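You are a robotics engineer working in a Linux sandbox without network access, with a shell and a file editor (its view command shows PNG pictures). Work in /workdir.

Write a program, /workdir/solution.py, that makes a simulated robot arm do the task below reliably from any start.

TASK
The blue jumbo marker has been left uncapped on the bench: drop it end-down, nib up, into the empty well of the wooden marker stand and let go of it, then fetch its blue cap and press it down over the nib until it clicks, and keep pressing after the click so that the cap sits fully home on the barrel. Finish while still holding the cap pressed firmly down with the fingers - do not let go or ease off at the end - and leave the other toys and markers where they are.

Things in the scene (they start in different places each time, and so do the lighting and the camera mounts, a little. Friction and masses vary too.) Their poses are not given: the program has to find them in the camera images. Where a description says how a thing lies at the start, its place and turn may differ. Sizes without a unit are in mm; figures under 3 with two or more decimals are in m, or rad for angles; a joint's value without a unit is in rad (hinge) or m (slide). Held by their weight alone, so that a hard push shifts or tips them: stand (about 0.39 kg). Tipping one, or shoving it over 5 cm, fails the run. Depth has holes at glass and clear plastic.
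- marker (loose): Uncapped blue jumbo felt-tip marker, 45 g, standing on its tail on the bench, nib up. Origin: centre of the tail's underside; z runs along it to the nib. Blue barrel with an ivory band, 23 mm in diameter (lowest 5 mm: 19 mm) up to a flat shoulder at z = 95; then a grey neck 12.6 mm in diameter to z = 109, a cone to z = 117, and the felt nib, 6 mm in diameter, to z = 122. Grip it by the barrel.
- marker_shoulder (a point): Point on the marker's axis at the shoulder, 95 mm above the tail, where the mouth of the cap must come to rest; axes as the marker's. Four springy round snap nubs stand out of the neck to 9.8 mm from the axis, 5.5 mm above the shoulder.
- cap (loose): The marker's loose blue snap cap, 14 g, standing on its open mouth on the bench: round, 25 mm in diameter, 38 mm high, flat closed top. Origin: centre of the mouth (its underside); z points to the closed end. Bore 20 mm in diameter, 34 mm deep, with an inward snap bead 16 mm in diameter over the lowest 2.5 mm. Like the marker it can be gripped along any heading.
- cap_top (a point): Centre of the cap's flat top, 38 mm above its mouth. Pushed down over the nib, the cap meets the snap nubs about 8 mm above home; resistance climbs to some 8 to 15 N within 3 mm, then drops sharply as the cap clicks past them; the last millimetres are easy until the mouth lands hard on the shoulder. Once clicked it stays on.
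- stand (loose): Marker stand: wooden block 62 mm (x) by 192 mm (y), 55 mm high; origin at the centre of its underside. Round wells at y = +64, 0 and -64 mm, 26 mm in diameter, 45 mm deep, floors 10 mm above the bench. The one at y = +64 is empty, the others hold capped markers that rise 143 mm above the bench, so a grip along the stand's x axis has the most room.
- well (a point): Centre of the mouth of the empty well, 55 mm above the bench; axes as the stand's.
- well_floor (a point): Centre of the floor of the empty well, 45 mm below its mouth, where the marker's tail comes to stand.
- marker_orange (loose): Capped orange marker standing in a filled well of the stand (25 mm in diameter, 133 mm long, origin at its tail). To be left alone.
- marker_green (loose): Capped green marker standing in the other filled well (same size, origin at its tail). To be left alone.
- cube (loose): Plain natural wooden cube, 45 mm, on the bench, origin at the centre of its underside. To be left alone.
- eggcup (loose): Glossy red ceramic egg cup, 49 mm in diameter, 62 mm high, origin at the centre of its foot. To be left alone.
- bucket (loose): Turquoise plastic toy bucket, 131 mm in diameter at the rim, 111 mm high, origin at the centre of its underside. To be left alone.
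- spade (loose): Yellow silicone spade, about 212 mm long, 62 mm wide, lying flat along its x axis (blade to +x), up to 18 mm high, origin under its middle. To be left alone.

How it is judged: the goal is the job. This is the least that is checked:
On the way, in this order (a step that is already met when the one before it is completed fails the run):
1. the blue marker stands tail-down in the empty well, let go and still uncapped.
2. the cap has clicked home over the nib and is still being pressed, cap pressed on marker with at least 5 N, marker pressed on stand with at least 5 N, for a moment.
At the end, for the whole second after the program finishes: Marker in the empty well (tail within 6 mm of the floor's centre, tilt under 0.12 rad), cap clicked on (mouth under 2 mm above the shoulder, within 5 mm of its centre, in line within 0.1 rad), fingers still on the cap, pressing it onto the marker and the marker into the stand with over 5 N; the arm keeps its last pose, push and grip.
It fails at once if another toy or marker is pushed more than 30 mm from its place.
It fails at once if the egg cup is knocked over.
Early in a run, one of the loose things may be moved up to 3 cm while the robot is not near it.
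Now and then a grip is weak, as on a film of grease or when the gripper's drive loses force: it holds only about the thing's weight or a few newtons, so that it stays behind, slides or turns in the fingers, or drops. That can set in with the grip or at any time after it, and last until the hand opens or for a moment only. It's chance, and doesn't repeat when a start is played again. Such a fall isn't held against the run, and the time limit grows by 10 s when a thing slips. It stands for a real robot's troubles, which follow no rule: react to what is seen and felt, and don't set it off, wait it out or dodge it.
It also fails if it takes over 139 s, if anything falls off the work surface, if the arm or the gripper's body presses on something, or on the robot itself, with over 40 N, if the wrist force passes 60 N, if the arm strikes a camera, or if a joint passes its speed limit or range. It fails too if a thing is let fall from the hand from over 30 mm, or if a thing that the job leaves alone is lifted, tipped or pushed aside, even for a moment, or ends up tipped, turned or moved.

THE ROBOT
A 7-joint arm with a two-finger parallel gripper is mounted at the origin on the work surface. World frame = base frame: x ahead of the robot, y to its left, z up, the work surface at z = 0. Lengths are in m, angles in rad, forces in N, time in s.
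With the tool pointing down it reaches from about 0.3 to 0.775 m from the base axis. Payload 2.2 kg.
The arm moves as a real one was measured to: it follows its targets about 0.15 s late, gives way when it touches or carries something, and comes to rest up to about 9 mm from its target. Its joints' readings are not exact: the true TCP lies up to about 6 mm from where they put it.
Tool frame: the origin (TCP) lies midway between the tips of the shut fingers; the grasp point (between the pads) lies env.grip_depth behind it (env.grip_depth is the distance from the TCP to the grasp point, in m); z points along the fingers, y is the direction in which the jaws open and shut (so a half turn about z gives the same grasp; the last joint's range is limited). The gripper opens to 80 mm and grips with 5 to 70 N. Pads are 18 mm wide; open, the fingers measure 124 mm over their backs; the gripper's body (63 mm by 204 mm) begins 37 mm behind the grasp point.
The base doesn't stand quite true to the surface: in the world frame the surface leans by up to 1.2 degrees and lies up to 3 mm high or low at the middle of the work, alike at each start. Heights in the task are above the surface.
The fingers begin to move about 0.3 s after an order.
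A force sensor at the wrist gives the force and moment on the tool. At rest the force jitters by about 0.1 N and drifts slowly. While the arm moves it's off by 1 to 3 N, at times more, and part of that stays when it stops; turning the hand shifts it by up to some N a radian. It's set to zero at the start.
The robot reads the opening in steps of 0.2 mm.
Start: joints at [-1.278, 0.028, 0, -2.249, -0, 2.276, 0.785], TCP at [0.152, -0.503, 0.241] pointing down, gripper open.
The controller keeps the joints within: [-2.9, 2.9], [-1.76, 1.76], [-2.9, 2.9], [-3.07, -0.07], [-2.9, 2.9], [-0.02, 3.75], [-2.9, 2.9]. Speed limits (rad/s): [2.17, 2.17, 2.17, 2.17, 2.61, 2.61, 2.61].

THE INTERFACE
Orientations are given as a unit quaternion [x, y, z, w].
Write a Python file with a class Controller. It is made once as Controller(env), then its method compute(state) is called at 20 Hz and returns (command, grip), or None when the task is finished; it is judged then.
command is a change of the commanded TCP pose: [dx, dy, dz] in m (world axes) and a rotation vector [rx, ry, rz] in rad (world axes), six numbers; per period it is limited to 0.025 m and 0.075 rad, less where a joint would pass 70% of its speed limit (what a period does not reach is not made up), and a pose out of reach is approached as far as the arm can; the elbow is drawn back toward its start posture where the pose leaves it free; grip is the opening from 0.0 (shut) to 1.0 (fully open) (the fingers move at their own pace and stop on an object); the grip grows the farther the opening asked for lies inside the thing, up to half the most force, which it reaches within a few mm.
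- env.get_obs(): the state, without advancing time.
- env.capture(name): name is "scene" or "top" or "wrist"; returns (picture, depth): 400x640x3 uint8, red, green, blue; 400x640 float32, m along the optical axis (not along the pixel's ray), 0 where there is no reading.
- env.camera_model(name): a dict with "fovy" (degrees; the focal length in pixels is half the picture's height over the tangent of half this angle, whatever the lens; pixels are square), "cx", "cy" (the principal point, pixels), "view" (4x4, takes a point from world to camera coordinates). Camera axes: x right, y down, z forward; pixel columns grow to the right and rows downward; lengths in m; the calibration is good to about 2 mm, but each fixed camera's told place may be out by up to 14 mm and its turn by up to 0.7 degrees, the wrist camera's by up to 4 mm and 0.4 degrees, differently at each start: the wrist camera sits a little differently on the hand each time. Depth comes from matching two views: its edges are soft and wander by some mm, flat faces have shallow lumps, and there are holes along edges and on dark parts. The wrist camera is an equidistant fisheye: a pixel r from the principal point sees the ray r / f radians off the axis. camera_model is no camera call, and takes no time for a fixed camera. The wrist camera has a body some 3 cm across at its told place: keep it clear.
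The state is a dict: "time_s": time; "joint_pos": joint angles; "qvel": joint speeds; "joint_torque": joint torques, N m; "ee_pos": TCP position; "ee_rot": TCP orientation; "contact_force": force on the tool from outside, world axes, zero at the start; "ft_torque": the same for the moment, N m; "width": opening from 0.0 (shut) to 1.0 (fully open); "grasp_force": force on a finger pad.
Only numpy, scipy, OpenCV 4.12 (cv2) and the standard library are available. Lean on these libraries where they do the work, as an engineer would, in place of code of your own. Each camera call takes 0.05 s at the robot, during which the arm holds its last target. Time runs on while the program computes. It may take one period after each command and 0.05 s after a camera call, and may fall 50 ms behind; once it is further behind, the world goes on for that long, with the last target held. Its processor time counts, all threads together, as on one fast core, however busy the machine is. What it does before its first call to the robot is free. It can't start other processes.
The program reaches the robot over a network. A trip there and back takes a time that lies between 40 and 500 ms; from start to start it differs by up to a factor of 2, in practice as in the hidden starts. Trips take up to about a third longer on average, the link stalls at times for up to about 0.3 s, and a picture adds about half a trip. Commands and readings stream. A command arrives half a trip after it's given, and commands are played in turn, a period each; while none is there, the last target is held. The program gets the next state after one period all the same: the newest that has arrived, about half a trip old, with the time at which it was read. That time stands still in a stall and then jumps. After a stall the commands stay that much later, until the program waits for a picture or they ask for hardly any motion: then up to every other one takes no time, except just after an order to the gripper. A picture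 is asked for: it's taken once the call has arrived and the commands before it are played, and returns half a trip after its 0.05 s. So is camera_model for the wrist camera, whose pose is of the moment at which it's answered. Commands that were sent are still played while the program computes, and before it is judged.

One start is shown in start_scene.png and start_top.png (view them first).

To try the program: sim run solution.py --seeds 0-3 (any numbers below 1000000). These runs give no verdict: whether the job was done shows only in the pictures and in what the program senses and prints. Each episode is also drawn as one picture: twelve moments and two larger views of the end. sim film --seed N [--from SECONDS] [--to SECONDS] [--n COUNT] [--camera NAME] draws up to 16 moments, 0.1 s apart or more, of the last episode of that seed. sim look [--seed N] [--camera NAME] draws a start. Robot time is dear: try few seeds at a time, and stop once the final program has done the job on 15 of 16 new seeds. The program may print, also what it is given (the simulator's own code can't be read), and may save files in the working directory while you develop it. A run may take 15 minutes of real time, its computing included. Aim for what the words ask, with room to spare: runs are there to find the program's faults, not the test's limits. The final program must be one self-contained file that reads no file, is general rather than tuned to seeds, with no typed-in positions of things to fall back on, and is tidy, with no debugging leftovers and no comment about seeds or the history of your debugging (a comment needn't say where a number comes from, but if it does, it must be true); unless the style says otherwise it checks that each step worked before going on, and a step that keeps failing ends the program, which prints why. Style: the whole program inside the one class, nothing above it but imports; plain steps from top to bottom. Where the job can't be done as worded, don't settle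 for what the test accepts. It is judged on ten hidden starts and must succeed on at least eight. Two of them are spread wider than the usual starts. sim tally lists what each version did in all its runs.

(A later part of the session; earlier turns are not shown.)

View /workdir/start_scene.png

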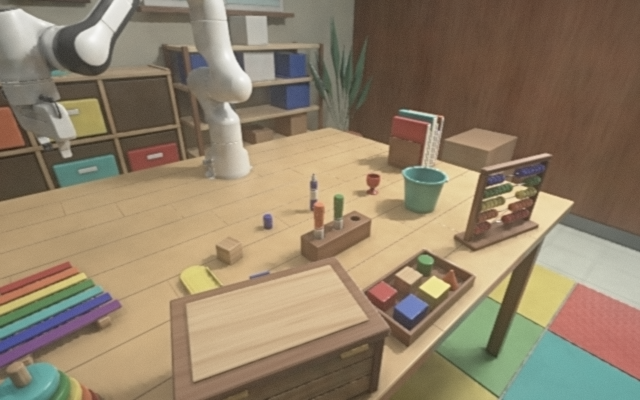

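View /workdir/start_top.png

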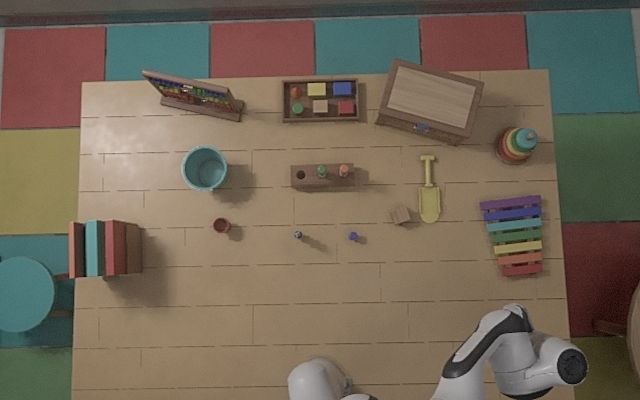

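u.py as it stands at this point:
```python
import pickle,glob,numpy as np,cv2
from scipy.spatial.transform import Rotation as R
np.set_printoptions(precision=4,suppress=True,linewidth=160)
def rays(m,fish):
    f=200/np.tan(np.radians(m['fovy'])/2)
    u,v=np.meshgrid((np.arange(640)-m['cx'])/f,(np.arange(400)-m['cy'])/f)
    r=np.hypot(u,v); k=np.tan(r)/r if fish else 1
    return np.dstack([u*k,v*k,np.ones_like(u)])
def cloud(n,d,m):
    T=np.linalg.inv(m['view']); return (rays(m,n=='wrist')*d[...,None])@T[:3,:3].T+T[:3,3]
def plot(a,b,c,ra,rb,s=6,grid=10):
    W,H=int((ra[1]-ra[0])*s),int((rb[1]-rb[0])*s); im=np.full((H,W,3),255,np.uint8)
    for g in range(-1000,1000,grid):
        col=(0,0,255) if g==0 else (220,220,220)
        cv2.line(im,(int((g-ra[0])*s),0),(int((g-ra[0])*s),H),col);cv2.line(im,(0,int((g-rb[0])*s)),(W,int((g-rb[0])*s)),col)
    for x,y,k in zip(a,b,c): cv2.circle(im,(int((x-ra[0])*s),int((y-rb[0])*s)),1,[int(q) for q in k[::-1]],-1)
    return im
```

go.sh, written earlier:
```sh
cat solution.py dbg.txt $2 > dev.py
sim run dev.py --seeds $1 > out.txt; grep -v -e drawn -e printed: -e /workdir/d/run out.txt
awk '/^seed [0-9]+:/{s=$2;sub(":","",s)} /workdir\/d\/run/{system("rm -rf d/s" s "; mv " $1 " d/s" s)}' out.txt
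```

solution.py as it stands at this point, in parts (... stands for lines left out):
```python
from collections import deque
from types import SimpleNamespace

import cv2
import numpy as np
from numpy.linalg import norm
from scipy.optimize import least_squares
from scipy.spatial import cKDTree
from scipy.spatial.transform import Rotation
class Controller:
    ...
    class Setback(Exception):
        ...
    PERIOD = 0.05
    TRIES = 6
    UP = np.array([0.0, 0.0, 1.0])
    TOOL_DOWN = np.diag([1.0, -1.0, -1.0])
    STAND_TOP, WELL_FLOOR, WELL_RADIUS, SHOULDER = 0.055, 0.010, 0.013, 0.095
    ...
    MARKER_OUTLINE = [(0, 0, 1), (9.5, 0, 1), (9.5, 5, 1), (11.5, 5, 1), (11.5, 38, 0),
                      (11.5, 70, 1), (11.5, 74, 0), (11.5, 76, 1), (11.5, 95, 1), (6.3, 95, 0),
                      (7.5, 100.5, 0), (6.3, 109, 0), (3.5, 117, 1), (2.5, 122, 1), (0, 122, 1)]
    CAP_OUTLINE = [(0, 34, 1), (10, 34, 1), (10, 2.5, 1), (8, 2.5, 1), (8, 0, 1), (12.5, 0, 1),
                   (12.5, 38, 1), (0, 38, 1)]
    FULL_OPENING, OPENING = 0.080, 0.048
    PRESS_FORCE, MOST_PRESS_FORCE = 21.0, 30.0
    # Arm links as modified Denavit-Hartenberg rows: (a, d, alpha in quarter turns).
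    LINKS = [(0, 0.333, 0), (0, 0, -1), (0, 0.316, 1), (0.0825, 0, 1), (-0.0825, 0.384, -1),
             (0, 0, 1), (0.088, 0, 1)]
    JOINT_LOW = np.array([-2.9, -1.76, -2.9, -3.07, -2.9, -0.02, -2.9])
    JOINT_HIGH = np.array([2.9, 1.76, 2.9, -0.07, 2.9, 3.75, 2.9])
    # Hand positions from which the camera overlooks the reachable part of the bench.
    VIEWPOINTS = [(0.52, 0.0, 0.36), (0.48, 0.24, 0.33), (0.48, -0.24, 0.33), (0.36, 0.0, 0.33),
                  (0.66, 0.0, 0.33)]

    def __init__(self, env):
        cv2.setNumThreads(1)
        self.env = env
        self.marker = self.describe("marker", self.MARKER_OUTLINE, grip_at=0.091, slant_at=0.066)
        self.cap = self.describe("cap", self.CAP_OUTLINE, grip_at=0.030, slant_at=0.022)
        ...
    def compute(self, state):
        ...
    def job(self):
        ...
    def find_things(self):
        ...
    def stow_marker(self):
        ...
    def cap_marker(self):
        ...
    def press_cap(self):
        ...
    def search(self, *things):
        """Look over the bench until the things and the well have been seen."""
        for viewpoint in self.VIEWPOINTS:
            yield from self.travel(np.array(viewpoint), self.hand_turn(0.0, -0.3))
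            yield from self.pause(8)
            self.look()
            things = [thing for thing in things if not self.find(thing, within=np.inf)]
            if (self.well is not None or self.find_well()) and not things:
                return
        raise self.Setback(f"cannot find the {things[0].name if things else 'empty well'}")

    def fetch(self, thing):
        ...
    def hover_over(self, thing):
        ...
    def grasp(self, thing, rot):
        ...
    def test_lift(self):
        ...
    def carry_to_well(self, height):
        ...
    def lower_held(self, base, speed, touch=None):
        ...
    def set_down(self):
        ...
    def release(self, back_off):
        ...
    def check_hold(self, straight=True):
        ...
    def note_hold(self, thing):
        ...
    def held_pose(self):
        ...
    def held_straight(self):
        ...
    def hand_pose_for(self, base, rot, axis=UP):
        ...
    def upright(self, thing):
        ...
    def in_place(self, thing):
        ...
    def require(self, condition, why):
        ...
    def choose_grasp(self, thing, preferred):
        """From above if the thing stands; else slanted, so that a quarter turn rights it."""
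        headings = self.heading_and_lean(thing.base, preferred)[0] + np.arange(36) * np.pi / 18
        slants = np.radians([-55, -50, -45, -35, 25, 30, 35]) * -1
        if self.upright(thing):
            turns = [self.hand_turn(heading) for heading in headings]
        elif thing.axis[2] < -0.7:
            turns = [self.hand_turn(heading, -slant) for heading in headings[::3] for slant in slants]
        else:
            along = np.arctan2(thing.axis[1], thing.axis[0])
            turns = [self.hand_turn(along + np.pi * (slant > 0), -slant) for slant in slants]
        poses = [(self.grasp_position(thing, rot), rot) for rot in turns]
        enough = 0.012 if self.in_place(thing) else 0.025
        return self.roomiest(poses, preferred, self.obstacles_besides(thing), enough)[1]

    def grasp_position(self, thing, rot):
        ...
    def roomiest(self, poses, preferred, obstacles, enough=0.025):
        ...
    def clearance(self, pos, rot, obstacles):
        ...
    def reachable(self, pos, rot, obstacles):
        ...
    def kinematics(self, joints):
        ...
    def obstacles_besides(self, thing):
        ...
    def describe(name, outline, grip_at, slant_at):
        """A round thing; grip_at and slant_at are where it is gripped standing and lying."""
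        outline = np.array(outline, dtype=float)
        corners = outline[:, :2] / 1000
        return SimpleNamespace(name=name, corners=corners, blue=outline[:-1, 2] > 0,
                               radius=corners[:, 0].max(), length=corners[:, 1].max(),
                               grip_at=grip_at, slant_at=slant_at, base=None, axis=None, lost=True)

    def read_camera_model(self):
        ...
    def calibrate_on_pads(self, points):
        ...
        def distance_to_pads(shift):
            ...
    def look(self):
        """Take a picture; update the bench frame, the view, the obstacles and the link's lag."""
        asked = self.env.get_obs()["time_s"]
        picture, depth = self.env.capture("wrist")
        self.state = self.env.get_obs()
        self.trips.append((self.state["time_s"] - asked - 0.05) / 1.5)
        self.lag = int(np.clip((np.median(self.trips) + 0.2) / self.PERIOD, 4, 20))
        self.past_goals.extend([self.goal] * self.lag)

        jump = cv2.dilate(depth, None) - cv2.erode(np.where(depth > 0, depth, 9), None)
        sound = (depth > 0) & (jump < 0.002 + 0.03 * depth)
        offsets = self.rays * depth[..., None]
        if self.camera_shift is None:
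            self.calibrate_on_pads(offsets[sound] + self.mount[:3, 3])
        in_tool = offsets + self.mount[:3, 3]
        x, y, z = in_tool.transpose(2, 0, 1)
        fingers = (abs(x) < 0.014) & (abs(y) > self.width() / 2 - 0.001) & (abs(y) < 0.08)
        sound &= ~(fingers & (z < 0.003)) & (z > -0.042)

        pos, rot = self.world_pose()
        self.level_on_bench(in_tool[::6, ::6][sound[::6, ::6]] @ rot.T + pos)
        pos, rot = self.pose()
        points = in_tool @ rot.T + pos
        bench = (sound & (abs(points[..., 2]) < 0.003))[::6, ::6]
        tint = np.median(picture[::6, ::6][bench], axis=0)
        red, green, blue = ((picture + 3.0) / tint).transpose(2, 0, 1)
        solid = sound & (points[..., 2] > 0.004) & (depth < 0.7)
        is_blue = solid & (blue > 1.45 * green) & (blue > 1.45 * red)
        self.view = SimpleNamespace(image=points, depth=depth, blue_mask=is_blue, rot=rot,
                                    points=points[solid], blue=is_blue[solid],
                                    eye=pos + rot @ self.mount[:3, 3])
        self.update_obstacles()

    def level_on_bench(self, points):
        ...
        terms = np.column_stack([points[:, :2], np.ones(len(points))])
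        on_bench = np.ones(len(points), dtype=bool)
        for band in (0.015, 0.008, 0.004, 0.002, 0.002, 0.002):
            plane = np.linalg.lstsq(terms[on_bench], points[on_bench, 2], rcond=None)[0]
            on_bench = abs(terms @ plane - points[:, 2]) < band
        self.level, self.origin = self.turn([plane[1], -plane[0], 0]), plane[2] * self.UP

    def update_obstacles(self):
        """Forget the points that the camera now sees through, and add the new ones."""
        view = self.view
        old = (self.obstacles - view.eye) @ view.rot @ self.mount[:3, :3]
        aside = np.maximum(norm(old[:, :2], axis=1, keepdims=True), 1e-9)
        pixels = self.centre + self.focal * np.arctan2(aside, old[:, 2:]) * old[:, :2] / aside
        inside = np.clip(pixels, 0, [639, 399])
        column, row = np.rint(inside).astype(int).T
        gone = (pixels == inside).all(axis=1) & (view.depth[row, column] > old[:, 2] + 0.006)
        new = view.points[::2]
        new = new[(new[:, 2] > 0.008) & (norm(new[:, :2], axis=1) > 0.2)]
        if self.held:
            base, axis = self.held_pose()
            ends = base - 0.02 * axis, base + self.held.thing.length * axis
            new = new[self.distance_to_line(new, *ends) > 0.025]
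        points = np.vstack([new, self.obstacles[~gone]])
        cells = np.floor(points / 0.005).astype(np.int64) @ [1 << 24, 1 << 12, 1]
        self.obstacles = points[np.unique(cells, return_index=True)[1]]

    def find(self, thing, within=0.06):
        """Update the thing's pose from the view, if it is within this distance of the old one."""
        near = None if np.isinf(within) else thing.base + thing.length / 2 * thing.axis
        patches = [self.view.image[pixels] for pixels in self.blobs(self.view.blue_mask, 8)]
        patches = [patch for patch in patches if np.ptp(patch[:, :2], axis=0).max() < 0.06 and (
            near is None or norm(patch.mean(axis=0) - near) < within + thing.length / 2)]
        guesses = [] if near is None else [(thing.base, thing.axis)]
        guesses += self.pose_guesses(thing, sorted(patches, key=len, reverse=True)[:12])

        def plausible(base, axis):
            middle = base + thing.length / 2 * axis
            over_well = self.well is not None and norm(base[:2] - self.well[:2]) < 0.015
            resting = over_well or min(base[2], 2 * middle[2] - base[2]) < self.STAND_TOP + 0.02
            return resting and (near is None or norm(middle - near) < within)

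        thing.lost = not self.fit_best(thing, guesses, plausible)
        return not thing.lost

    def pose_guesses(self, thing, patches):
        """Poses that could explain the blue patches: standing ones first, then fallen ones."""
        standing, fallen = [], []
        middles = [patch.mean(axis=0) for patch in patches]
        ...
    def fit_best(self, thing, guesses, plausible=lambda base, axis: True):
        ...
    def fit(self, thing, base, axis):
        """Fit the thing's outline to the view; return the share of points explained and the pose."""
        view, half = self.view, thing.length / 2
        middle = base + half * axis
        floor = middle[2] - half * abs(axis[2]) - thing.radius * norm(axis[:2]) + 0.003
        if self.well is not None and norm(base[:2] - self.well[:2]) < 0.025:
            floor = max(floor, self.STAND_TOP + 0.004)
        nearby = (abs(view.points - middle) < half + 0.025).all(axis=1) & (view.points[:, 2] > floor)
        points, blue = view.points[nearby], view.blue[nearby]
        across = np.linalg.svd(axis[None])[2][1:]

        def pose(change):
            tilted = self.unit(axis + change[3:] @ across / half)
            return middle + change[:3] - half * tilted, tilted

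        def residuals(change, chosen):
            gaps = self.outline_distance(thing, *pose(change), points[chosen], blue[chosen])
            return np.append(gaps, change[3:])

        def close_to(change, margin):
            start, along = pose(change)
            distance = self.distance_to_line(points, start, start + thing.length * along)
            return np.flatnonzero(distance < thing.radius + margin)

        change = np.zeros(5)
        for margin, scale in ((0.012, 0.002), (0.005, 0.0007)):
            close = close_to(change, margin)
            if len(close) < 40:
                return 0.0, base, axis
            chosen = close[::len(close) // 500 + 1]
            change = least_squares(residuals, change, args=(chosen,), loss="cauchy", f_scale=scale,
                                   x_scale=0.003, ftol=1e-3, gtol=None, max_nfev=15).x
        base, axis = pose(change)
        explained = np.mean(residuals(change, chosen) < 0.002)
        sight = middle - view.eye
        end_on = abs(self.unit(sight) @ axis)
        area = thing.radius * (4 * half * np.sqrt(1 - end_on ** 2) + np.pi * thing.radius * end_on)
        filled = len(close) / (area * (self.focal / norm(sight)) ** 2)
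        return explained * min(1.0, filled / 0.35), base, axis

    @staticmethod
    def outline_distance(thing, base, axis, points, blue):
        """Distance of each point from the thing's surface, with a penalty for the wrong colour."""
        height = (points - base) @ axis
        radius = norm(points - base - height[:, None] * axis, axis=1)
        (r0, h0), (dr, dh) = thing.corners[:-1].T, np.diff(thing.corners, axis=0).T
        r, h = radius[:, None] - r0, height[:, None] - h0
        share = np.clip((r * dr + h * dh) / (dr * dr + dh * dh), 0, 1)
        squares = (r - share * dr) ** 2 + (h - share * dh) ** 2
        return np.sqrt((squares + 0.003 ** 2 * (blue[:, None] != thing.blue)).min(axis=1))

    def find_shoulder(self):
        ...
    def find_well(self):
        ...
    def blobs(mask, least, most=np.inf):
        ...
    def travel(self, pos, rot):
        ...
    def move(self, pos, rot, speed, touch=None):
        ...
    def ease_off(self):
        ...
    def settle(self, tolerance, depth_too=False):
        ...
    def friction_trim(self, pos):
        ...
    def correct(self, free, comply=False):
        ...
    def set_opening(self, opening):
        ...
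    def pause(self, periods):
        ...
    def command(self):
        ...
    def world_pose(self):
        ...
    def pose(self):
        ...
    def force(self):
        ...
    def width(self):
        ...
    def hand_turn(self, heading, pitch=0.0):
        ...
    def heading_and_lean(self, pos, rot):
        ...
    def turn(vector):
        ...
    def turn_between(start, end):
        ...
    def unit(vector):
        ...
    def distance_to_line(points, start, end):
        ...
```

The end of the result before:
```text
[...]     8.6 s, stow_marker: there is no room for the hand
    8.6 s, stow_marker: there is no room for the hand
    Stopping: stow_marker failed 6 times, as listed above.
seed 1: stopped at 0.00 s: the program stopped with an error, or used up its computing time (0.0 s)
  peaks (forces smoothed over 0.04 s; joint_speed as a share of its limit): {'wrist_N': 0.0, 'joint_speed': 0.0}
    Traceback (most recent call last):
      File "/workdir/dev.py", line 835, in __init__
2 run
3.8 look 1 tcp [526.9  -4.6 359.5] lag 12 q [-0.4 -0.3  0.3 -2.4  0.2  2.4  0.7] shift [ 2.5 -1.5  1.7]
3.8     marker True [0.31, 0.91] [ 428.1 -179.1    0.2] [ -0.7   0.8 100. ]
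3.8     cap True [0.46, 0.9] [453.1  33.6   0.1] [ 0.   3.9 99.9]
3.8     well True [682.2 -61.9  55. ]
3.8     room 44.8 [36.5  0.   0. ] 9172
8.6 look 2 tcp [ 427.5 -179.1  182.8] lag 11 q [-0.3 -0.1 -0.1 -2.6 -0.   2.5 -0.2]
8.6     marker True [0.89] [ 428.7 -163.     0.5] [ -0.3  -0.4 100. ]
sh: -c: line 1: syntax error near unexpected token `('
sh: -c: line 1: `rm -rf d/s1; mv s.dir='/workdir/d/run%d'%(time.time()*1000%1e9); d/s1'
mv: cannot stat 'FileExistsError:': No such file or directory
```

```bash
cd /workdir; python3 - <<'E'
s=open('solution.py').read()
s=s.replace("""        thing.lost = not self.fit_best(thing, guesses, plausible)
""","""        before = copy(thing)
        thing.lost = not self.fit_best(thing, guesses, plausible)
        if before.base is not None and norm(thing.base - before.base) > 0.005:
            self.obstacles = self.obstacles_besides(before)
""").replace("from types","from copy import copy\nfrom types")
open('solution.py','w').write(s)
s=open('dbg.txt').read()
s=s.replace("s.dir='/workdir/d/run%d'%(time.time()*1000%1e9)","s.dir='/workdir/d/'+'run'+os.urandom(4).hex()")
open('dbg.txt','w').write(s)
E
bash go.sh 0-1; cat d/s0/log d/s1/log
```

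```text
seed 0: ran (11.67 s, 0.33 s of it while the program computed)
  peaks (forces smoothed over 0.04 s; joint_speed as a share of its limit): {'wrist_N': 1.75, 'joint_speed': 0.53}
    10.0 s, stow_marker: there is no room for the hand
    10.0 s, stow_marker: there is no room for the hand
    10.0 s, stow_marker: there is no room for the hand
    10.0 s, stow_marker: there is no room for the hand
    10.0 s, stow_marker: there is no room for the hand
    10.0 s, stow_marker: there is no room for the hand
    Stopping: stow_marker failed 6 times, as listed above.
seed 1: ran (34.85 s, 0.91 s of it while the program computed)
  peaks (forces smoothed over 0.04 s; joint_speed as a share of its limit): {'wrist_N': 2.38, 'joint_speed': 0.49}
    23.7 s, stow_marker: there is no room for the hand
    25.5 s, stow_marker: there is no room for the hand
    27.4 s, stow_marker: there is no room for the hand
    29.4 s, stow_marker: there is no room for the hand
    31.3 s, stow_marker: there is no room for the hand
    33.2 s, stow_marker: there is no room for the hand
    Stopping: stow_marker failed 6 times, as listed above.
2 run
3.8 look 1 tcp [526.9  -4.6 359.5] lag 12 q [-0.4 -0.3  0.3 -2.4  0.2  2.4  0.7] shift [ 2.5 -1.5  1.7]
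3.8     marker True [0.31, 0.91] [ 428.1 -179.1    0.2] [ -0.7   0.8 100. ]
3.8     cap True [0.46, 0.9] [453.1  33.6   0.1] [ 0.   3.9 99.9]
3.8     well True [682.2 -61.9  55. ]
3.8     room 44.8 [36.5  0.   0. ] 9172
8.6 look 2 tcp [ 427.4 -179.1  182.8] lag 11 q [-0.3 -0.1 -0.1 -2.6 -0.   2.5 -0.2]
8.6     marker True [0.9] [ 428.7 -163.1    0.4] [ -0.4  -0.2 100. ]
8.6     room 40.2 [36.5  0.   0. ] 10257
10.0 look 3 tcp [ 430.6 -164.7  180.9] lag 12 q [-0.3 -0.1 -0.  -2.6 -0.   2.5 -0.2]
10.0     marker True [0.9] [ 428.9 -162.7    0.4] [ -0.2  -0.5 100. ]
3.9 look 1 tcp [526.6  -5.9 358. ] lag 13 q [-0.4 -0.3  0.3 -2.4  0.2  2.4  0.7] shift [1.8 2.7 1.2]
3.9     marker False [0.27, 0.19, 0.19]
3.9     cap True [0.97] [491.9 -46.4  -0.1] [  2.7  -1.1 100. ]
3.9     well True [638.2  60.3  55. ]
7.5 look 2 tcp [482.3 244.  322.8] lag 13 q [ 0.1 -0.2  0.4 -2.4 -0.1  2.4  1.4]
7.5     marker True [0.89] [547.8 -15.7   0.4] [  0.9  -1.2 100. ]
7.5     room 24.7 [149.   0.   0.] 10999
15.2 look 3 tcp [549.2 -20.3 185.6] lag 13 q [ 0.1  0.2 -0.1 -2.3  0.   2.4 -1.8]
15.2     marker True [0.82, 0.82, 0.82, 0.18, 0.25] [539.1 -24.3  -0. ] [  0.5  -0.1 100. ]
15.2     room 33.0 [159.   0.   0.] 14066
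18.0 look 4 tcp [540.4 -23.9 130.2] lag 13 q [ 0.   0.3 -0.1 -2.3  0.   2.6 -2. ]
18.0     marker True [0.91] [538.4 -22.4  -0.3] [  0.4  -0.5 100. ]
22.1     held [ 1.1 -0.3 82.5] [  -1.     0.1 -100. ] w 21.9 gf 35.0
23.7 look 5 tcp [538.6 -22.6  89.4] lag 13 q [-0.   0.3 -0.  -2.3  0.   2.7 -2. ]
23.7     marker True [0.96] [536.9 -21.9   6.7] [  0.5  -0.2 100. ]
23.7     held [ 1.8 -0.1 82.7] [  -0.4    0.3 -100. ] w 21.9 gf 35.0
25.5 look 6 tcp [538.4 -22.7 127.9] lag 13 q [-0.   0.3 -0.  -2.3  0.   2.6 -2. ]
25.5     marker True [0.95] [535.7 -21.5  45.4] [  1.7  -0.7 100. ]
25.5     held [ 2.  -0.1 82.5] [  -0.7    0.2 -100. ] w 21.9 gf 35.0
27.4 look 7 tcp [537.7 -22.6 167.2] lag 13 q [-0.   0.2 -0.  -2.3  0.   2.5 -2. ]
27.4     marker True [0.96] [534.5 -21.1  84.8] [  2.1  -1.3 100. ]
27.4     held [ 1.8  0.  82.5] [  -0.4   -0.1 -100. ] w 21.9 gf 35.0
29.4 look 8 tcp [536.6 -22.5 206.1] lag 13 q [-0.   0.1 -0.  -2.3  0.   2.4 -2. ]
29.4     marker True [0.95] [532.7 -20.9 123.6] [ 3.2 -1.3 99.9]
29.4     held [ 1.9 -0.2 82.6] [  -0.6    0.4 -100. ] w 21.9 gf 35.0
31.3 look 9 tcp [535.6 -22.4 244.7] lag 13 q [-0.   0.  -0.  -2.2  0.   2.3 -2. ]
31.3     marker True [0.92] [530.9 -20.5 162.2] [ 4.1 -1.6 99.9]
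31.3     held [ 2.1 -0.2 82.7] [  -0.8    0.3 -100. ] w 21.9 gf 35.0
33.2 look 10 tcp [534.5 -22.4 283.7] lag 13 q [-0.  -0.  -0.  -2.2  0.   2.2 -2. ]
33.2     marker True [0.94] [529.5 -20.3 201.3] [ 4.4 -1.7 99.9]
33.2     held [ 1.7 -0.1 82.5] [  -0.3    0.3 -100. ] w 21.9 gf 35.0
```

```bash
cd /workdir; cat > rp.py <<'E'
from u import *
import solution
from numpy.linalg import norm
class Env:
    grip_depth=.0088
    def __init__(s): _,_,_,s.m,s.st=pickle.load(open('d/q.pkl','rb'))[0]
    def get_obs(s): return s.st
    def camera_model(s,n): return s.m
    def capture(s,n): return s.raw
def new():
    c=solution.Controller(Env()); c.read_camera_model(); return c
def load(c,seed,n):
    c.env.raw,c.env.st,m,w=pickle.load(open(f'd/s{seed}/{n:02d}.pkl','rb')); c.mount=m;c.camera_shift=0;c.well=w; c.look(); return c
E
cat > t.py <<'E'
from rp import *
c=new()
for n in (1,2,3):
    load(c,0,n); c.find(c.marker,np.inf if n==1 else .06)
rot=c.hand_turn(.63);pos=c.grasp_position(c.marker,rot);o=c.obstacles_besides(c.marker)
print(c.clearance(pos,rot,o),c.reachable(pos,rot,o));k=o[norm(o[:,:2]-pos[:2],axis=1)<.08];print((k-c.pose()[0])@rot*1e3)
c=new();ims=[]
for n in (1,2,3,4,5):
    load(c,1,n);o=c.obstacles;print(n,o[(o[:,2]>.15)&(norm(o[:,:2]-[.63,.06],axis=1)<.16)])
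    if n in(1,3):
        im=c.env.raw[0][...,::-1].copy();j=im.copy();j[c.view.blue_mask]=(0,255,0);ims.append(np.hstack([im,j]))
    if n==1:
        p=c.view.points;k=norm(p[:,:2]-[.545,-.022],axis=1)<.025;print(np.histogram(p[k,2],np.arange(0,.13,.01))[0])
        for g in c.pose_guesses(c.marker,[c.view.image[x] for x in c.blobs(c.view.blue_mask,8)])[:8]: print(g,c.fit(c.marker,*g))
cv2.imwrite('v0.png',np.vstack(ims))
E
python3 t.py
```

View /workdir/v0.png

```text
0.03324655535646596 True
[[-33.7802   1.9952 170.7895]
 [  5.1418  77.2831 126.4006]
 [  6.3732  76.06   125.2346]
 [ 13.4855  72.1399 118.6323]
 [ 15.2372  70.5046 122.3818]
 [ 14.6331  71.5025 119.7271]
 [ 18.9021  69.9816 118.3892]
 [ 22.4812  68.513  132.5617]
 [ 23.5172  68.6063 128.0816]
 [ 22.859   68.8019 125.1362]
 [ 22.678   69.6015 118.4426]
 [ 25.2915  69.0671 127.4254]
 [ 27.4299  69.9739 125.5152]
 [ 27.3106  70.4076 120.7241]
 [ 28.2607  70.1761 133.7552]
 [ 28.2768  70.3151 130.8438]
 [ 28.1578  69.9346 125.6537]
 [ 28.4063  70.0118 119.4914]
 [ 28.361   71.6078 119.8819]]
1 [[0.5245 0.0406 0.3505]
 [0.5335 0.033  0.3669]
 [0.5323 0.0328 0.3737]
 [0.5317 0.0326 0.3759]]
[ 2  1  0  0  0  0  0  0  3 44 36 46]
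(array([ 0.7789, -0.3938,  0.0188]), array([0., 0., 1.])) (np.float64(0.26865671641791045), array([ 0.7743, -0.3928,  0.0446]), array([0.0843, 0.0222, 0.9962]))
(array([ 0.5505, -0.0069,  0.    ]), array([0., 0., 1.])) (np.float64(0.1907365035259276), array([ 0.5615, -0.0069, -0.0001]), array([-0.1066,  0.0023,  0.9943]))
(array([ 0.5505, -0.0069,  0.    ]), array([0., 0., 1.])) (np.float64(0.1907365035259276), array([ 0.5615, -0.0069, -0.0001]), array([-0.1066,  0.0023,  0.9943]))
2 [[0.5245 0.0406 0.3505]
 [0.5335 0.033  0.3669]
 [0.5323 0.0328 0.3737]
 [0.5317 0.0326 0.3759]]
3 [[0.5245 0.0406 0.3505]
 [0.5335 0.033  0.3669]
 [0.5323 0.0328 0.3737]
 [0.5317 0.0326 0.3759]]
4 [[0.5245 0.0406 0.3505]
 [0.5335 0.033  0.3669]
 [0.5323 0.0328 0.3737]
 [0.5317 0.0326 0.3759]]
5 [[0.5245 0.0406 0.3505]
 [0.5335 0.033  0.3669]
 [0.5323 0.0328 0.3737]
 [0.5317 0.0326 0.3759]]
```

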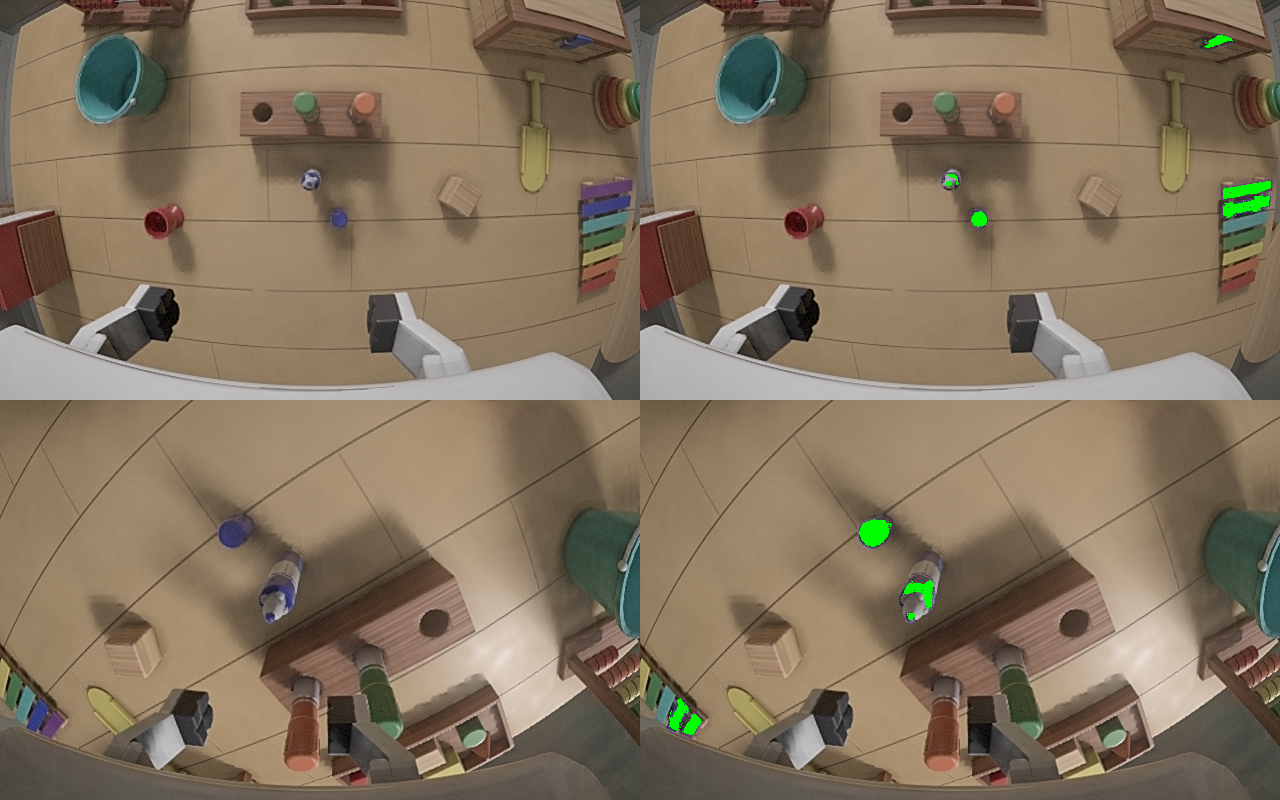

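```bash
cd /workdir; cat > t.py <<'E'
from rp import *
for sd,ns in((0,(1,2,3)),(1,(2,3,4,5,9))):
  c=new()
  for n in ns:
    load(c,sd,n)
    if n==9: c.marker.base=np.array([.5309,-.0205,.1622]);c.marker.axis=c.unit(np.array([.041,-.016,1]))
    else: c.find(c.marker,np.inf if c.marker.base is None else .06)
    P=c.view.image;im=c.env.raw[0];t=np.median(im[abs(P[...,2])<.003],0);N=(im+3.)/t
    h=(P-c.marker.base)@c.marker.axis;r=norm(P-c.marker.base-h[...,None]*c.marker.axis,axis=2)
    print(sd,n,t)
    for nm,a,b in(('lo',.008,.034),('iv',.044,.066),('up',.08,.093),('nk',.099,.113)):
        k=N[(r<.0135)&(h>a)&(h<b)]
        if len(k)>3: print('   ',nm,len(k),*[np.percentile(x,[10,50,90]).round(2) for x in (k[:,2]/k[:,1],k[:,2]/k[:,0],k[:,1])])
E
python3 t.py
```

```text
0 1 [140. 120.  93.]
    lo 108 [1.21 1.83 2.26] [1.22 1.87 2.5 ] [0.37 0.49 0.82]
    iv 87 [1.15 1.24 1.29] [1.19 1.38 1.44] [0.87 1.23 1.39]
    up 78 [1.45 2.09 2.42] [1.47 2.38 2.82] [0.38 0.48 0.62]
    nk 78 [1.28 1.32 1.47] [1.42 1.51 1.67] [0.7  1.05 1.35]
0 2 [139. 119.  92.]
    lo 212 [1.19 1.44 1.76] [1.16 1.47 1.85] [0.5  0.58 0.87]
    iv 260 [1.09 1.17 1.26] [1.09 1.23 1.4 ] [0.82 0.97 1.39]
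    up 254 [1.3  1.68 2.05] [1.32 1.74 2.24] [0.45 0.55 0.76]
    nk 382 [1.24 1.31 1.44] [1.35 1.5  1.66] [0.66 0.93 1.38]
0 3 [139. 119.  93.]
    lo 235 [1.17 1.54 1.89] [1.16 1.58 2.03] [0.5  0.59 0.87]
    iv 284 [1.09 1.19 1.24] [1.1  1.29 1.38] [0.82 1.11 1.4 ]
    up 279 [1.28 1.74 2.18] [1.3  1.88 2.44] [0.44 0.55 0.77]
    nk 384 [1.24 1.29 1.44] [1.37 1.47 1.64] [0.64 0.98 1.36]
1 2 [150. 129. 101.]
    lo 138 [1.19 1.54 1.92] [1.17 1.56 2.04] [0.45 0.5  0.66]
    iv 122 [1.07 1.18 1.25] [1.1  1.26 1.38] [0.83 0.95 1.12]
    up 108 [1.36 1.85 2.2 ] [1.32 1.96 2.43] [0.44 0.51 0.72]
    nk 92 [1.2  1.28 1.35] [1.27 1.44 1.53] [0.75 0.98 1.33]
1 3 [154. 133. 104.]
    lo 225 [1.16 1.3  1.48] [1.14 1.3  1.54] [0.47 0.56 0.66]
    iv 226 [1.08 1.1  1.22] [1.1  1.13 1.34] [0.8  0.86 1.04]
    up 249 [1.31 1.46 1.96] [1.33 1.5  2.15] [0.46 0.54 0.69]
    nk 383 [1.19 1.26 1.37] [1.26 1.37 1.55] [0.6  0.74 1.23]
1 4 [158. 136. 107.]
    lo 404 [1.24 1.35 1.52] [1.24 1.36 1.54] [0.4  0.5  0.59]
    iv 546 [1.07 1.1  1.17] [1.09 1.14 1.24] [0.79 0.84 0.94]
    up 542 [1.48 1.67 2.04] [1.5  1.72 2.18] [0.34 0.45 0.61]
    nk 739 [1.14 1.22 1.33] [1.21 1.33 1.52] [0.57 0.71 1.16]
1 5 [166. 143. 112.]
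    lo 787 [1.37 1.51 1.71] [1.38 1.54 1.77] [0.38 0.48 0.6 ]
    iv 1134 [1.07 1.11 1.19] [1.08 1.14 1.28] [0.73 0.81 0.96]
    up 1201 [1.63 1.79 2.43] [1.65 1.85 2.61] [0.16 0.36 0.42]
    nk 1823 [1.14 1.23 1.32] [1.2  1.34 1.51] [0.43 0.62 0.92]
1 9 [154. 132. 104.]
    lo 746 [1.33 1.46 1.6 ] [1.33 1.46 1.67] [0.45 0.51 0.62]
    iv 1138 [1.1  1.13 1.21] [1.15 1.2  1.31] [0.73 0.79 1.  ]
    up 1253 [1.39 1.85 2.16] [1.44 1.9  2.18] [0.13 0.35 0.42]
    nk 1804 [1.18 1.24 1.31] [1.28 1.39 1.51] [0.39 0.58 0.92]
```

```bash
cd /workdir; cat > ed.py <<'E'
def ed(*pairs,f='solution.py'):
    s=open(f).read()
    for a,b in zip(pairs[::2],pairs[1::2]):
        assert s.count(a)==1,(s.count(a),a)
        s=s.replace(a,b)
    open(f,'w').write(s)
E
python3 - <<'E'
from ed import ed
ed("""        self.view = SimpleNamespace(image=points, depth=depth, blue_mask=is_blue, rot=rot,
                                    points=points[solid], blue=is_blue[solid],
                                    eye=pos + rot @ self.mount[:3, 3])
        self.update_obstacles()
""","""        is_pale = (blue < 1.35 * green) & (green > 0.72)
        self.view = SimpleNamespace(image=points, depth=depth, blue_mask=is_blue, rot=rot,
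                                    points=points[solid], eye=pos + rot @ self.mount[:3, 3],
                                    colours=is_blue[solid].astype(int) - is_pale[solid])
        by_hand = (abs(x) < 0.035) & (abs(y) < 0.09) & (z < 0.015)
        backed = cv2.blur(solid.astype(np.float32), (3, 3)) > 0.5
        self.update_obstacles(points[solid & backed & ~by_hand][::2])
""",
"def update_obstacles(self):","def update_obstacles(self, new):",
"        new = view.points[::2]\n","",
"points, blue = view.points[nearby], view.blue[nearby]","points, colours = view.points[nearby], view.colours[nearby]",
"points[chosen], blue[chosen])","points[chosen], colours[chosen])",
"axis, points, blue):","axis, points, colours):",
"0.003 ** 2 * (blue[:, None] != thing.blue)","0.005 ** 2 * (colours[:, None] == -thing.colours)",
"blue=outline[:-1, 2] > 0,","colours=2 * outline[:-1, 2] - 1,",
"""        explained = np.mean(residuals(change, chosen) < 0.002)
        sight = middle - view.eye
""","""        sight = middle - view.eye
        explained = np.mean(residuals(change, chosen) < 0.0012 + 0.005 * norm(sight))
""","filled / 0.35","filled / 0.2",
"""[(0.52, 0.0, 0.36), (0.48, 0.24, 0.33), (0.48, -0.24, 0.33), (0.36, 0.0, 0.33),
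                  (0.66, 0.0, 0.33)]""","[(0.60, 0.0, 0.37), (0.48, 0.24, 0.33), (0.38, 0.0, 0.33), (0.48, -0.24, 0.33)]",
"self.hand_turn(0.0, -0.3)","self.hand_turn(0.0, -0.2)",
"""        slants = np.radians([-55, -50, -45, -35, 25, 30, 35]) * -1
""","""        pitches = np.radians([-55, -50, -45, 25, 30, 35])
""","self.hand_turn(heading, -slant) for heading in headings[::3] for slant in slants]","self.hand_turn(heading, pitch) for heading in headings[::3] for pitch in pitches]",
"self.hand_turn(along + np.pi * (slant > 0), -slant) for slant in slants]","self.hand_turn(along + np.pi * (pitch < 0), pitch) for pitch in pitches]")
E
bash go.sh 0-1; cat d/s0/log d/s1/log
```

```text
seed 0: ran (65.17 s, 0.73 s of it while the program computed)
  peaks (forces smoothed over 0.04 s; joint_speed as a share of its limit): {'wrist_N': 20.85, 'joint_speed': 0.48}
    8.7 s, stow_marker: the marker has moved
    Done: the cap is home and held down with 21 N.
seed 1: ran (65.01 s, 0.66 s of it while the program computed)
  peaks (forces smoothed over 0.04 s; joint_speed as a share of its limit): {'wrist_N': 21.2, 'joint_speed': 0.49}
    Done: the cap is home and held down with 21 N.
2 run
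4.0 look 1 tcp [612.2  -3.3 368.2] lag 12 q [-0.4 -0.   0.4 -2.   0.   2.2  0.8] shift [ 2.5 -1.4  1.7]
4.0     marker True [0.53, 0.78, 0.96] [ 428.5 -181.     0.9] [  0.2   1.  100. ]
4.0     cap True [0.71, 0.99] [455.6  32.8  -0.1] [ -2.4  -0.5 100. ]
4.0     well True [682.9 -63.6  55. ]
4.0     room 43.6 [38.2  0.   0. ] 10612
6.4 look 2 tcp [ 428.1 -181.3  180.8] lag 11 q [-0.4 -0.   0.  -2.5  0.   2.5 -0.3]
6.4     marker True [0.97] [ 419.1 -176.2    0.2] [  0.2  -0.8 100. ]
6.4     room 40.3 [38.2  0.   0. ] 11713
8.7 look 3 tcp [ 420.  -176.7  130.5] lag 11 q [-0.4  0.1  0.  -2.6  0.   2.7 -0.3]
8.7     marker False [0.97, 0.98, 0.98, 0.98, 0.98, 0.56, 0.95, 0.97, 0.33, 0.75, 0.56]
9.5 look 4 tcp [ 420.  -176.6  130.6] lag 11 q [-0.4  0.1  0.  -2.6  0.   2.7 -0.3]
9.5     marker True [0.98] [ 428.5 -161.8    0.3] [ -0.4  -0.2 100. ]
9.5     room 39.6 [38.2  0.   0. ] 11986
11.3 look 5 tcp [ 426.6 -162.2  184.3] lag 12 q [-0.4 -0.1  0.  -2.6  0.   2.5 -0.3]
11.3     marker True [0.99] [ 428.  -162.6    0.2] [ -0.2  -0.3 100. ]
11.3     room 33.8 [38.2  0.   0. ] 12369
13.7 look 6 tcp [ 430.  -162.8  129.5] lag 11 q [-0.4  0.1  0.  -2.6  0.   2.7 -0.3]
13.7     marker True [0.99] [ 428.4 -161.9    0.3] [  0.   -0.1 100. ]
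17.4     held [-0.2 -0.5 82.7] [   0.2    0.5 -100. ] w 21.9 gf 35.0
18.7 look 7 tcp [ 428.3 -161.9   90.1] lag 11 q [-0.4  0.2  0.  -2.6 -0.   2.8 -0.2]
18.7     marker True [0.99] [ 427.7 -160.7    7.3] [  0.9  -1.2 100. ]
18.7     held [ 0.4 -1.4 82.8] [  -0.2    1.5 -100. ] w 21.9 gf 35.0
18.7     room 19.4 [38.2 -0.8 -0.4] 12341
23.1 look 8 tcp [685.3 -64.2 193.8] lag 11 q [-0.1  0.5  0.1 -1.7 -0.   2.2  0. ]
23.1     marker True [0.97] [685.1 -62.5 110.9] [  0.4  -1.6 100. ]
23.1     held [ 0.3 -1.3 82.9] [   0.     1.3 -100. ] w 21.9 gf 35.0
23.1     well True [678.  -66.1  55. ]
28.3 look 9 tcp [677.4 -65.9 166.4] lag 11 q [-0.1  0.5  0.  -1.7 -0.   2.3  0. ]
28.3     marker True [0.98] [677.9 -66.5  83.4] [ -0.5   1.2 100. ]
28.3     held [ 0.5 -0.9 83. ] [  -0.2    0.9 -100. ] w 21.9 gf 35.0
28.3     well True [677.6 -64.5  55. ]
30.1 look 10 tcp [677.4 -64.  145.3] lag 11 q [-0.1  0.6  0.  -1.7 -0.   2.3  0. ]
30.1     marker True [0.98] [677.1 -63.8  62.5] [  0.5  -0.  100. ]
30.1     held [ 0.4 -1.6 82.8] [  -0.2    1.8 -100. ] w 21.9 gf 35.0
30.1     well True [677.4 -64.2  55. ]
36.9 look 11 tcp [677.2 -65.4 157.3] lag 11 q [-0.1  0.5  0.  -1.7 -0.   2.3  0. ]
36.9     marker True [0.98] [679.  -64.9  10.2] [ -1.1  -0.5 100. ]
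36.9     room 10.7 [-21.8   0.    0. ] 14822
40.6 look 12 tcp [456.2  32.2  93.8] lag 11 q [ 0.1  0.2 -0.  -2.6 -0.   2.8  1.2]
40.6     cap True [1.0] [449.1  38.6   0.2] [ -1.4  -0.2 100. ]
40.6     room 94.9 [-21.8   0.    0. ] 14995
42.9 look 13 tcp [447.9  38.8  47. ] lag 11 q [ 0.1  0.3 -0.  -2.6 -0.   2.9  1.3]
42.9     cap True [1.0] [448.8  39.8   0.1] [ -0.3  -1.6 100. ]
45.6     held [-1.2  0.2 21.9] [   0.6    1.6 -100. ] w 24.3 gf 35.0
47.0 look 14 tcp [449.6  39.4  28.7] lag 11 q [ 0.1  0.4 -0.  -2.6 -0.   3.   1.3]
47.0     cap True [0.99] [447.9  38.5   6.6] [ -0.6  -0.7 100. ]
47.0     held [-1.2  1.4 22.1] [  -0.7    1.1 -100. ] w 24.3 gf 35.0
47.0     room 36.9 [38.2 -0.7 -0.1] 14852
50.6 look 15 tcp [675.  -64.7 201.4] lag 11 q [-0.1  0.5 -0.  -1.8 -0.   2.3  0.1]
50.6     cap True [0.99] [675.3 -66.3 179.2] [ -1.9  -1.6 100. ]
50.6     held [-1.   1.  22.2] [  -1.1    2.3 -100. ] w 24.3 gf 35.0
50.6     marker True [0.96] [679.8 -65.2  10.3] [ -1.2  -1.  100. ]
55.7 look 16 tcp [680.5 -64.1 166.2] lag 11 q [-0.1  0.5 -0.  -1.7 -0.   2.3  0.1]
55.7     cap True [0.99] [680.6 -66.4 144.2] [ -0.7   1.3 100. ]
55.7     held [-1.1  1.4 22.1] [  -1.     0.5 -100. ] w 24.3 gf 35.0
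55.7     marker True [0.97] [679.7 -65.6  10.3] [ -1.4  -0.  100. ]
63.7 look 17 tcp [679.2 -62.6 127.1] lag 11 q [-0.1  0.6 -0.  -1.7 -0.   2.4  0.1]
63.7     cap True [0.99] [679.4 -64.  105. ] [ -0.4  -2.1 100. ]
4.1 look 1 tcp [612.1  -4.9 366.6] lag 13 q [-0.4 -0.   0.4 -2.   0.   2.2  0.8] shift [1.8 2.7 1.2]
4.1     marker True [0.69, 1.0] [553.4  -6.8   0.4] [ -2.2  -2.  100. ]
4.1     cap True [1.0] [494.4 -48.2   0. ] [-0.6  3.6 99.9]
4.1     well True [641.8  57.2  55. ]
4.1     room 24.7 [139.6   0.    0. ] 10496
8.9 look 2 tcp [552.4  -7.9 183.1] lag 13 q [-0.2  0.2  0.1 -2.2 -0.   2.4 -1.6]
8.9     marker True [0.99] [539.6 -24.2  -0.2] [  0.4  -0.1 100. ]
8.9     room 26.2 [149.6   0.    0. ] 13481
10.5 look 3 tcp [542.6 -24.  178.3] lag 13 q [-0.2  0.2  0.1 -2.3 -0.   2.4 -1.8]
10.5     marker True [0.98] [538.9 -23.9  -0.2] [  0.1  -0.1 100. ]
10.5     room 26.6 [149.6   0.    0. ] 14813
14.1 look 4 tcp [538.3 -24.  129.5] lag 13 q [-0.1  0.2  0.  -2.3 -0.   2.6 -1.8]
14.1     marker True [0.99] [538.4 -22.7  -0.1] [  0.    0.1 100. ]
17.7     held [ 1.2 -0.2 82.7] [  -0.2   -0.1 -100. ] w 21.9 gf 35.0
19.3 look 5 tcp [539.2 -23.5  89.8] lag 13 q [-0.   0.3  0.  -2.3 -0.   2.7 -1.8]
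19.3     marker True [0.98] [536.8 -22.6   6.8] [  0.9   0.3 100. ]
19.3     held [ 2.5  0.1 83. ] [  -0.5   -0.1 -100. ] w 21.8 gf 35.0
19.3     room 12.4 [89.6 -0.3  0. ] 14935
23.8 look 6 tcp [643.9  53.7 192.7] lag 13 q [ 0.1  0.4  0.  -1.9 -0.   2.3 -0.7]
23.8     marker True [0.97] [643.8  55.1 105.3] [ -0.    0.6 100. ]
23.8     held [ 2.2  0.1 87.4] [  -0.2   -0.2 -100. ] w 21.6 gf 35.0
23.8     well True [639.8  61.2  55. ]
26.4 look 7 tcp [639.9  59.7 170.4] lag 13 q [ 0.1  0.4  0.  -1.9 -0.   2.3 -0.7]
26.4     marker True [0.98] [640.   61.4  83. ] [ -0.1   0.3 100. ]
26.4     held [ 2.3  0.2 87.4] [  -0.3   -0.3 -100. ] w 21.6 gf 35.0
26.4     well True [639.2  61.8  55. ]
31.3 look 8 tcp [639.1  60.5 150. ] lag 13 q [ 0.1  0.5  0.  -1.9 -0.   2.4 -0.7]
31.3     marker True [0.97] [639.   62.6  62.7] [  0.  -0. 100.]
31.3     held [ 2.3 -0.1 87.4] [  -0.3    0.  -100. ] w 21.6 gf 35.0
31.3     well True [639.2  61.8  55. ]
38.4 look 9 tcp [640.7  58.1 162.7] lag 13 q [ 0.1  0.4 -0.  -1.9 -0.   2.4 -0.7]
38.4     marker True [0.98] [640.6  61.4   9.9] [ -0.5  -0.4 100. ]
38.4     room 27.2 [139.6   0.    0. ] 17313
42.0 look 10 tcp [494.9 -46.3  96.8] lag 13 q [-0.1  0.2  0.  -2.4 -0.   2.7 -1.7]
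42.0     cap True [1.0] [485.8 -40.8  -0.1] [ -0.3  -0.3 100. ]
42.0     room 28.0 [139.6   0.    0. ] 17643
44.9 look 11 tcp [485.8 -40.9  46.7] lag 13 q [-0.1  0.4  0.  -2.5 -0.   2.9 -1.7]
44.9     cap True [1.0] [485.1 -39.1  -0.1] [ -0.2   0.3 100. ]
47.8     held [-0.1 -0.7 22.3] [   0.1    0.5 -100. ] w 24.3 gf 35.0
49.3 look 12 tcp [485.7 -38.6  29.2] lag 13 q [-0.1  0.4  0.  -2.4 -0.   2.9 -1.7]
49.3     cap True [1.0] [485.5 -38.2   6.8] [  0.9  -1.1 100. ]
49.3     held [ 0.5  0.2 22.4] [  -1.2   -0.2 -100. ] w 24.3 gf 35.0
49.3     room 37.7 [89.6 -0.7  0.1] 17274
52.8 look 13 tcp [638.4  60.8 199.1] lag 13 q [ 0.1  0.4  0.  -1.9 -0.   2.3 -0.7]
52.8     cap True [1.0] [638.7  61.2 176.7] [ -2.  -1. 100.]
52.8     held [ 0.3  0.1 22.5] [  -0.7   -0.7 -100. ] w 24.3 gf 35.0
52.8     marker True [0.98] [640.6  61.4   9.9] [  0.3  -0.8 100. ]
55.3 look 14 tcp [641.8  60.8 166.5] lag 13 q [ 0.1  0.4  0.  -1.9 -0.   2.3 -0.7]
55.3     cap True [1.0] [641.5  61.1 144. ] [  1.6  -1.1 100. ]
55.3     held [ 0.4 -0.  22.5] [  -1.3    0.5 -100. ] w 24.3 gf 35.0
55.3     marker True [0.97] [640.9  62.   10.1] [ -0.2  -1.  100. ]
63.5 look 15 tcp [639.5  61.1 126.9] lag 13 q [ 0.1  0.5 -0.  -1.9 -0.   2.5 -0.7]
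63.5     cap True [1.0] [639.8  61.3 104.5] [ -1.4  -0.  100. ]
```

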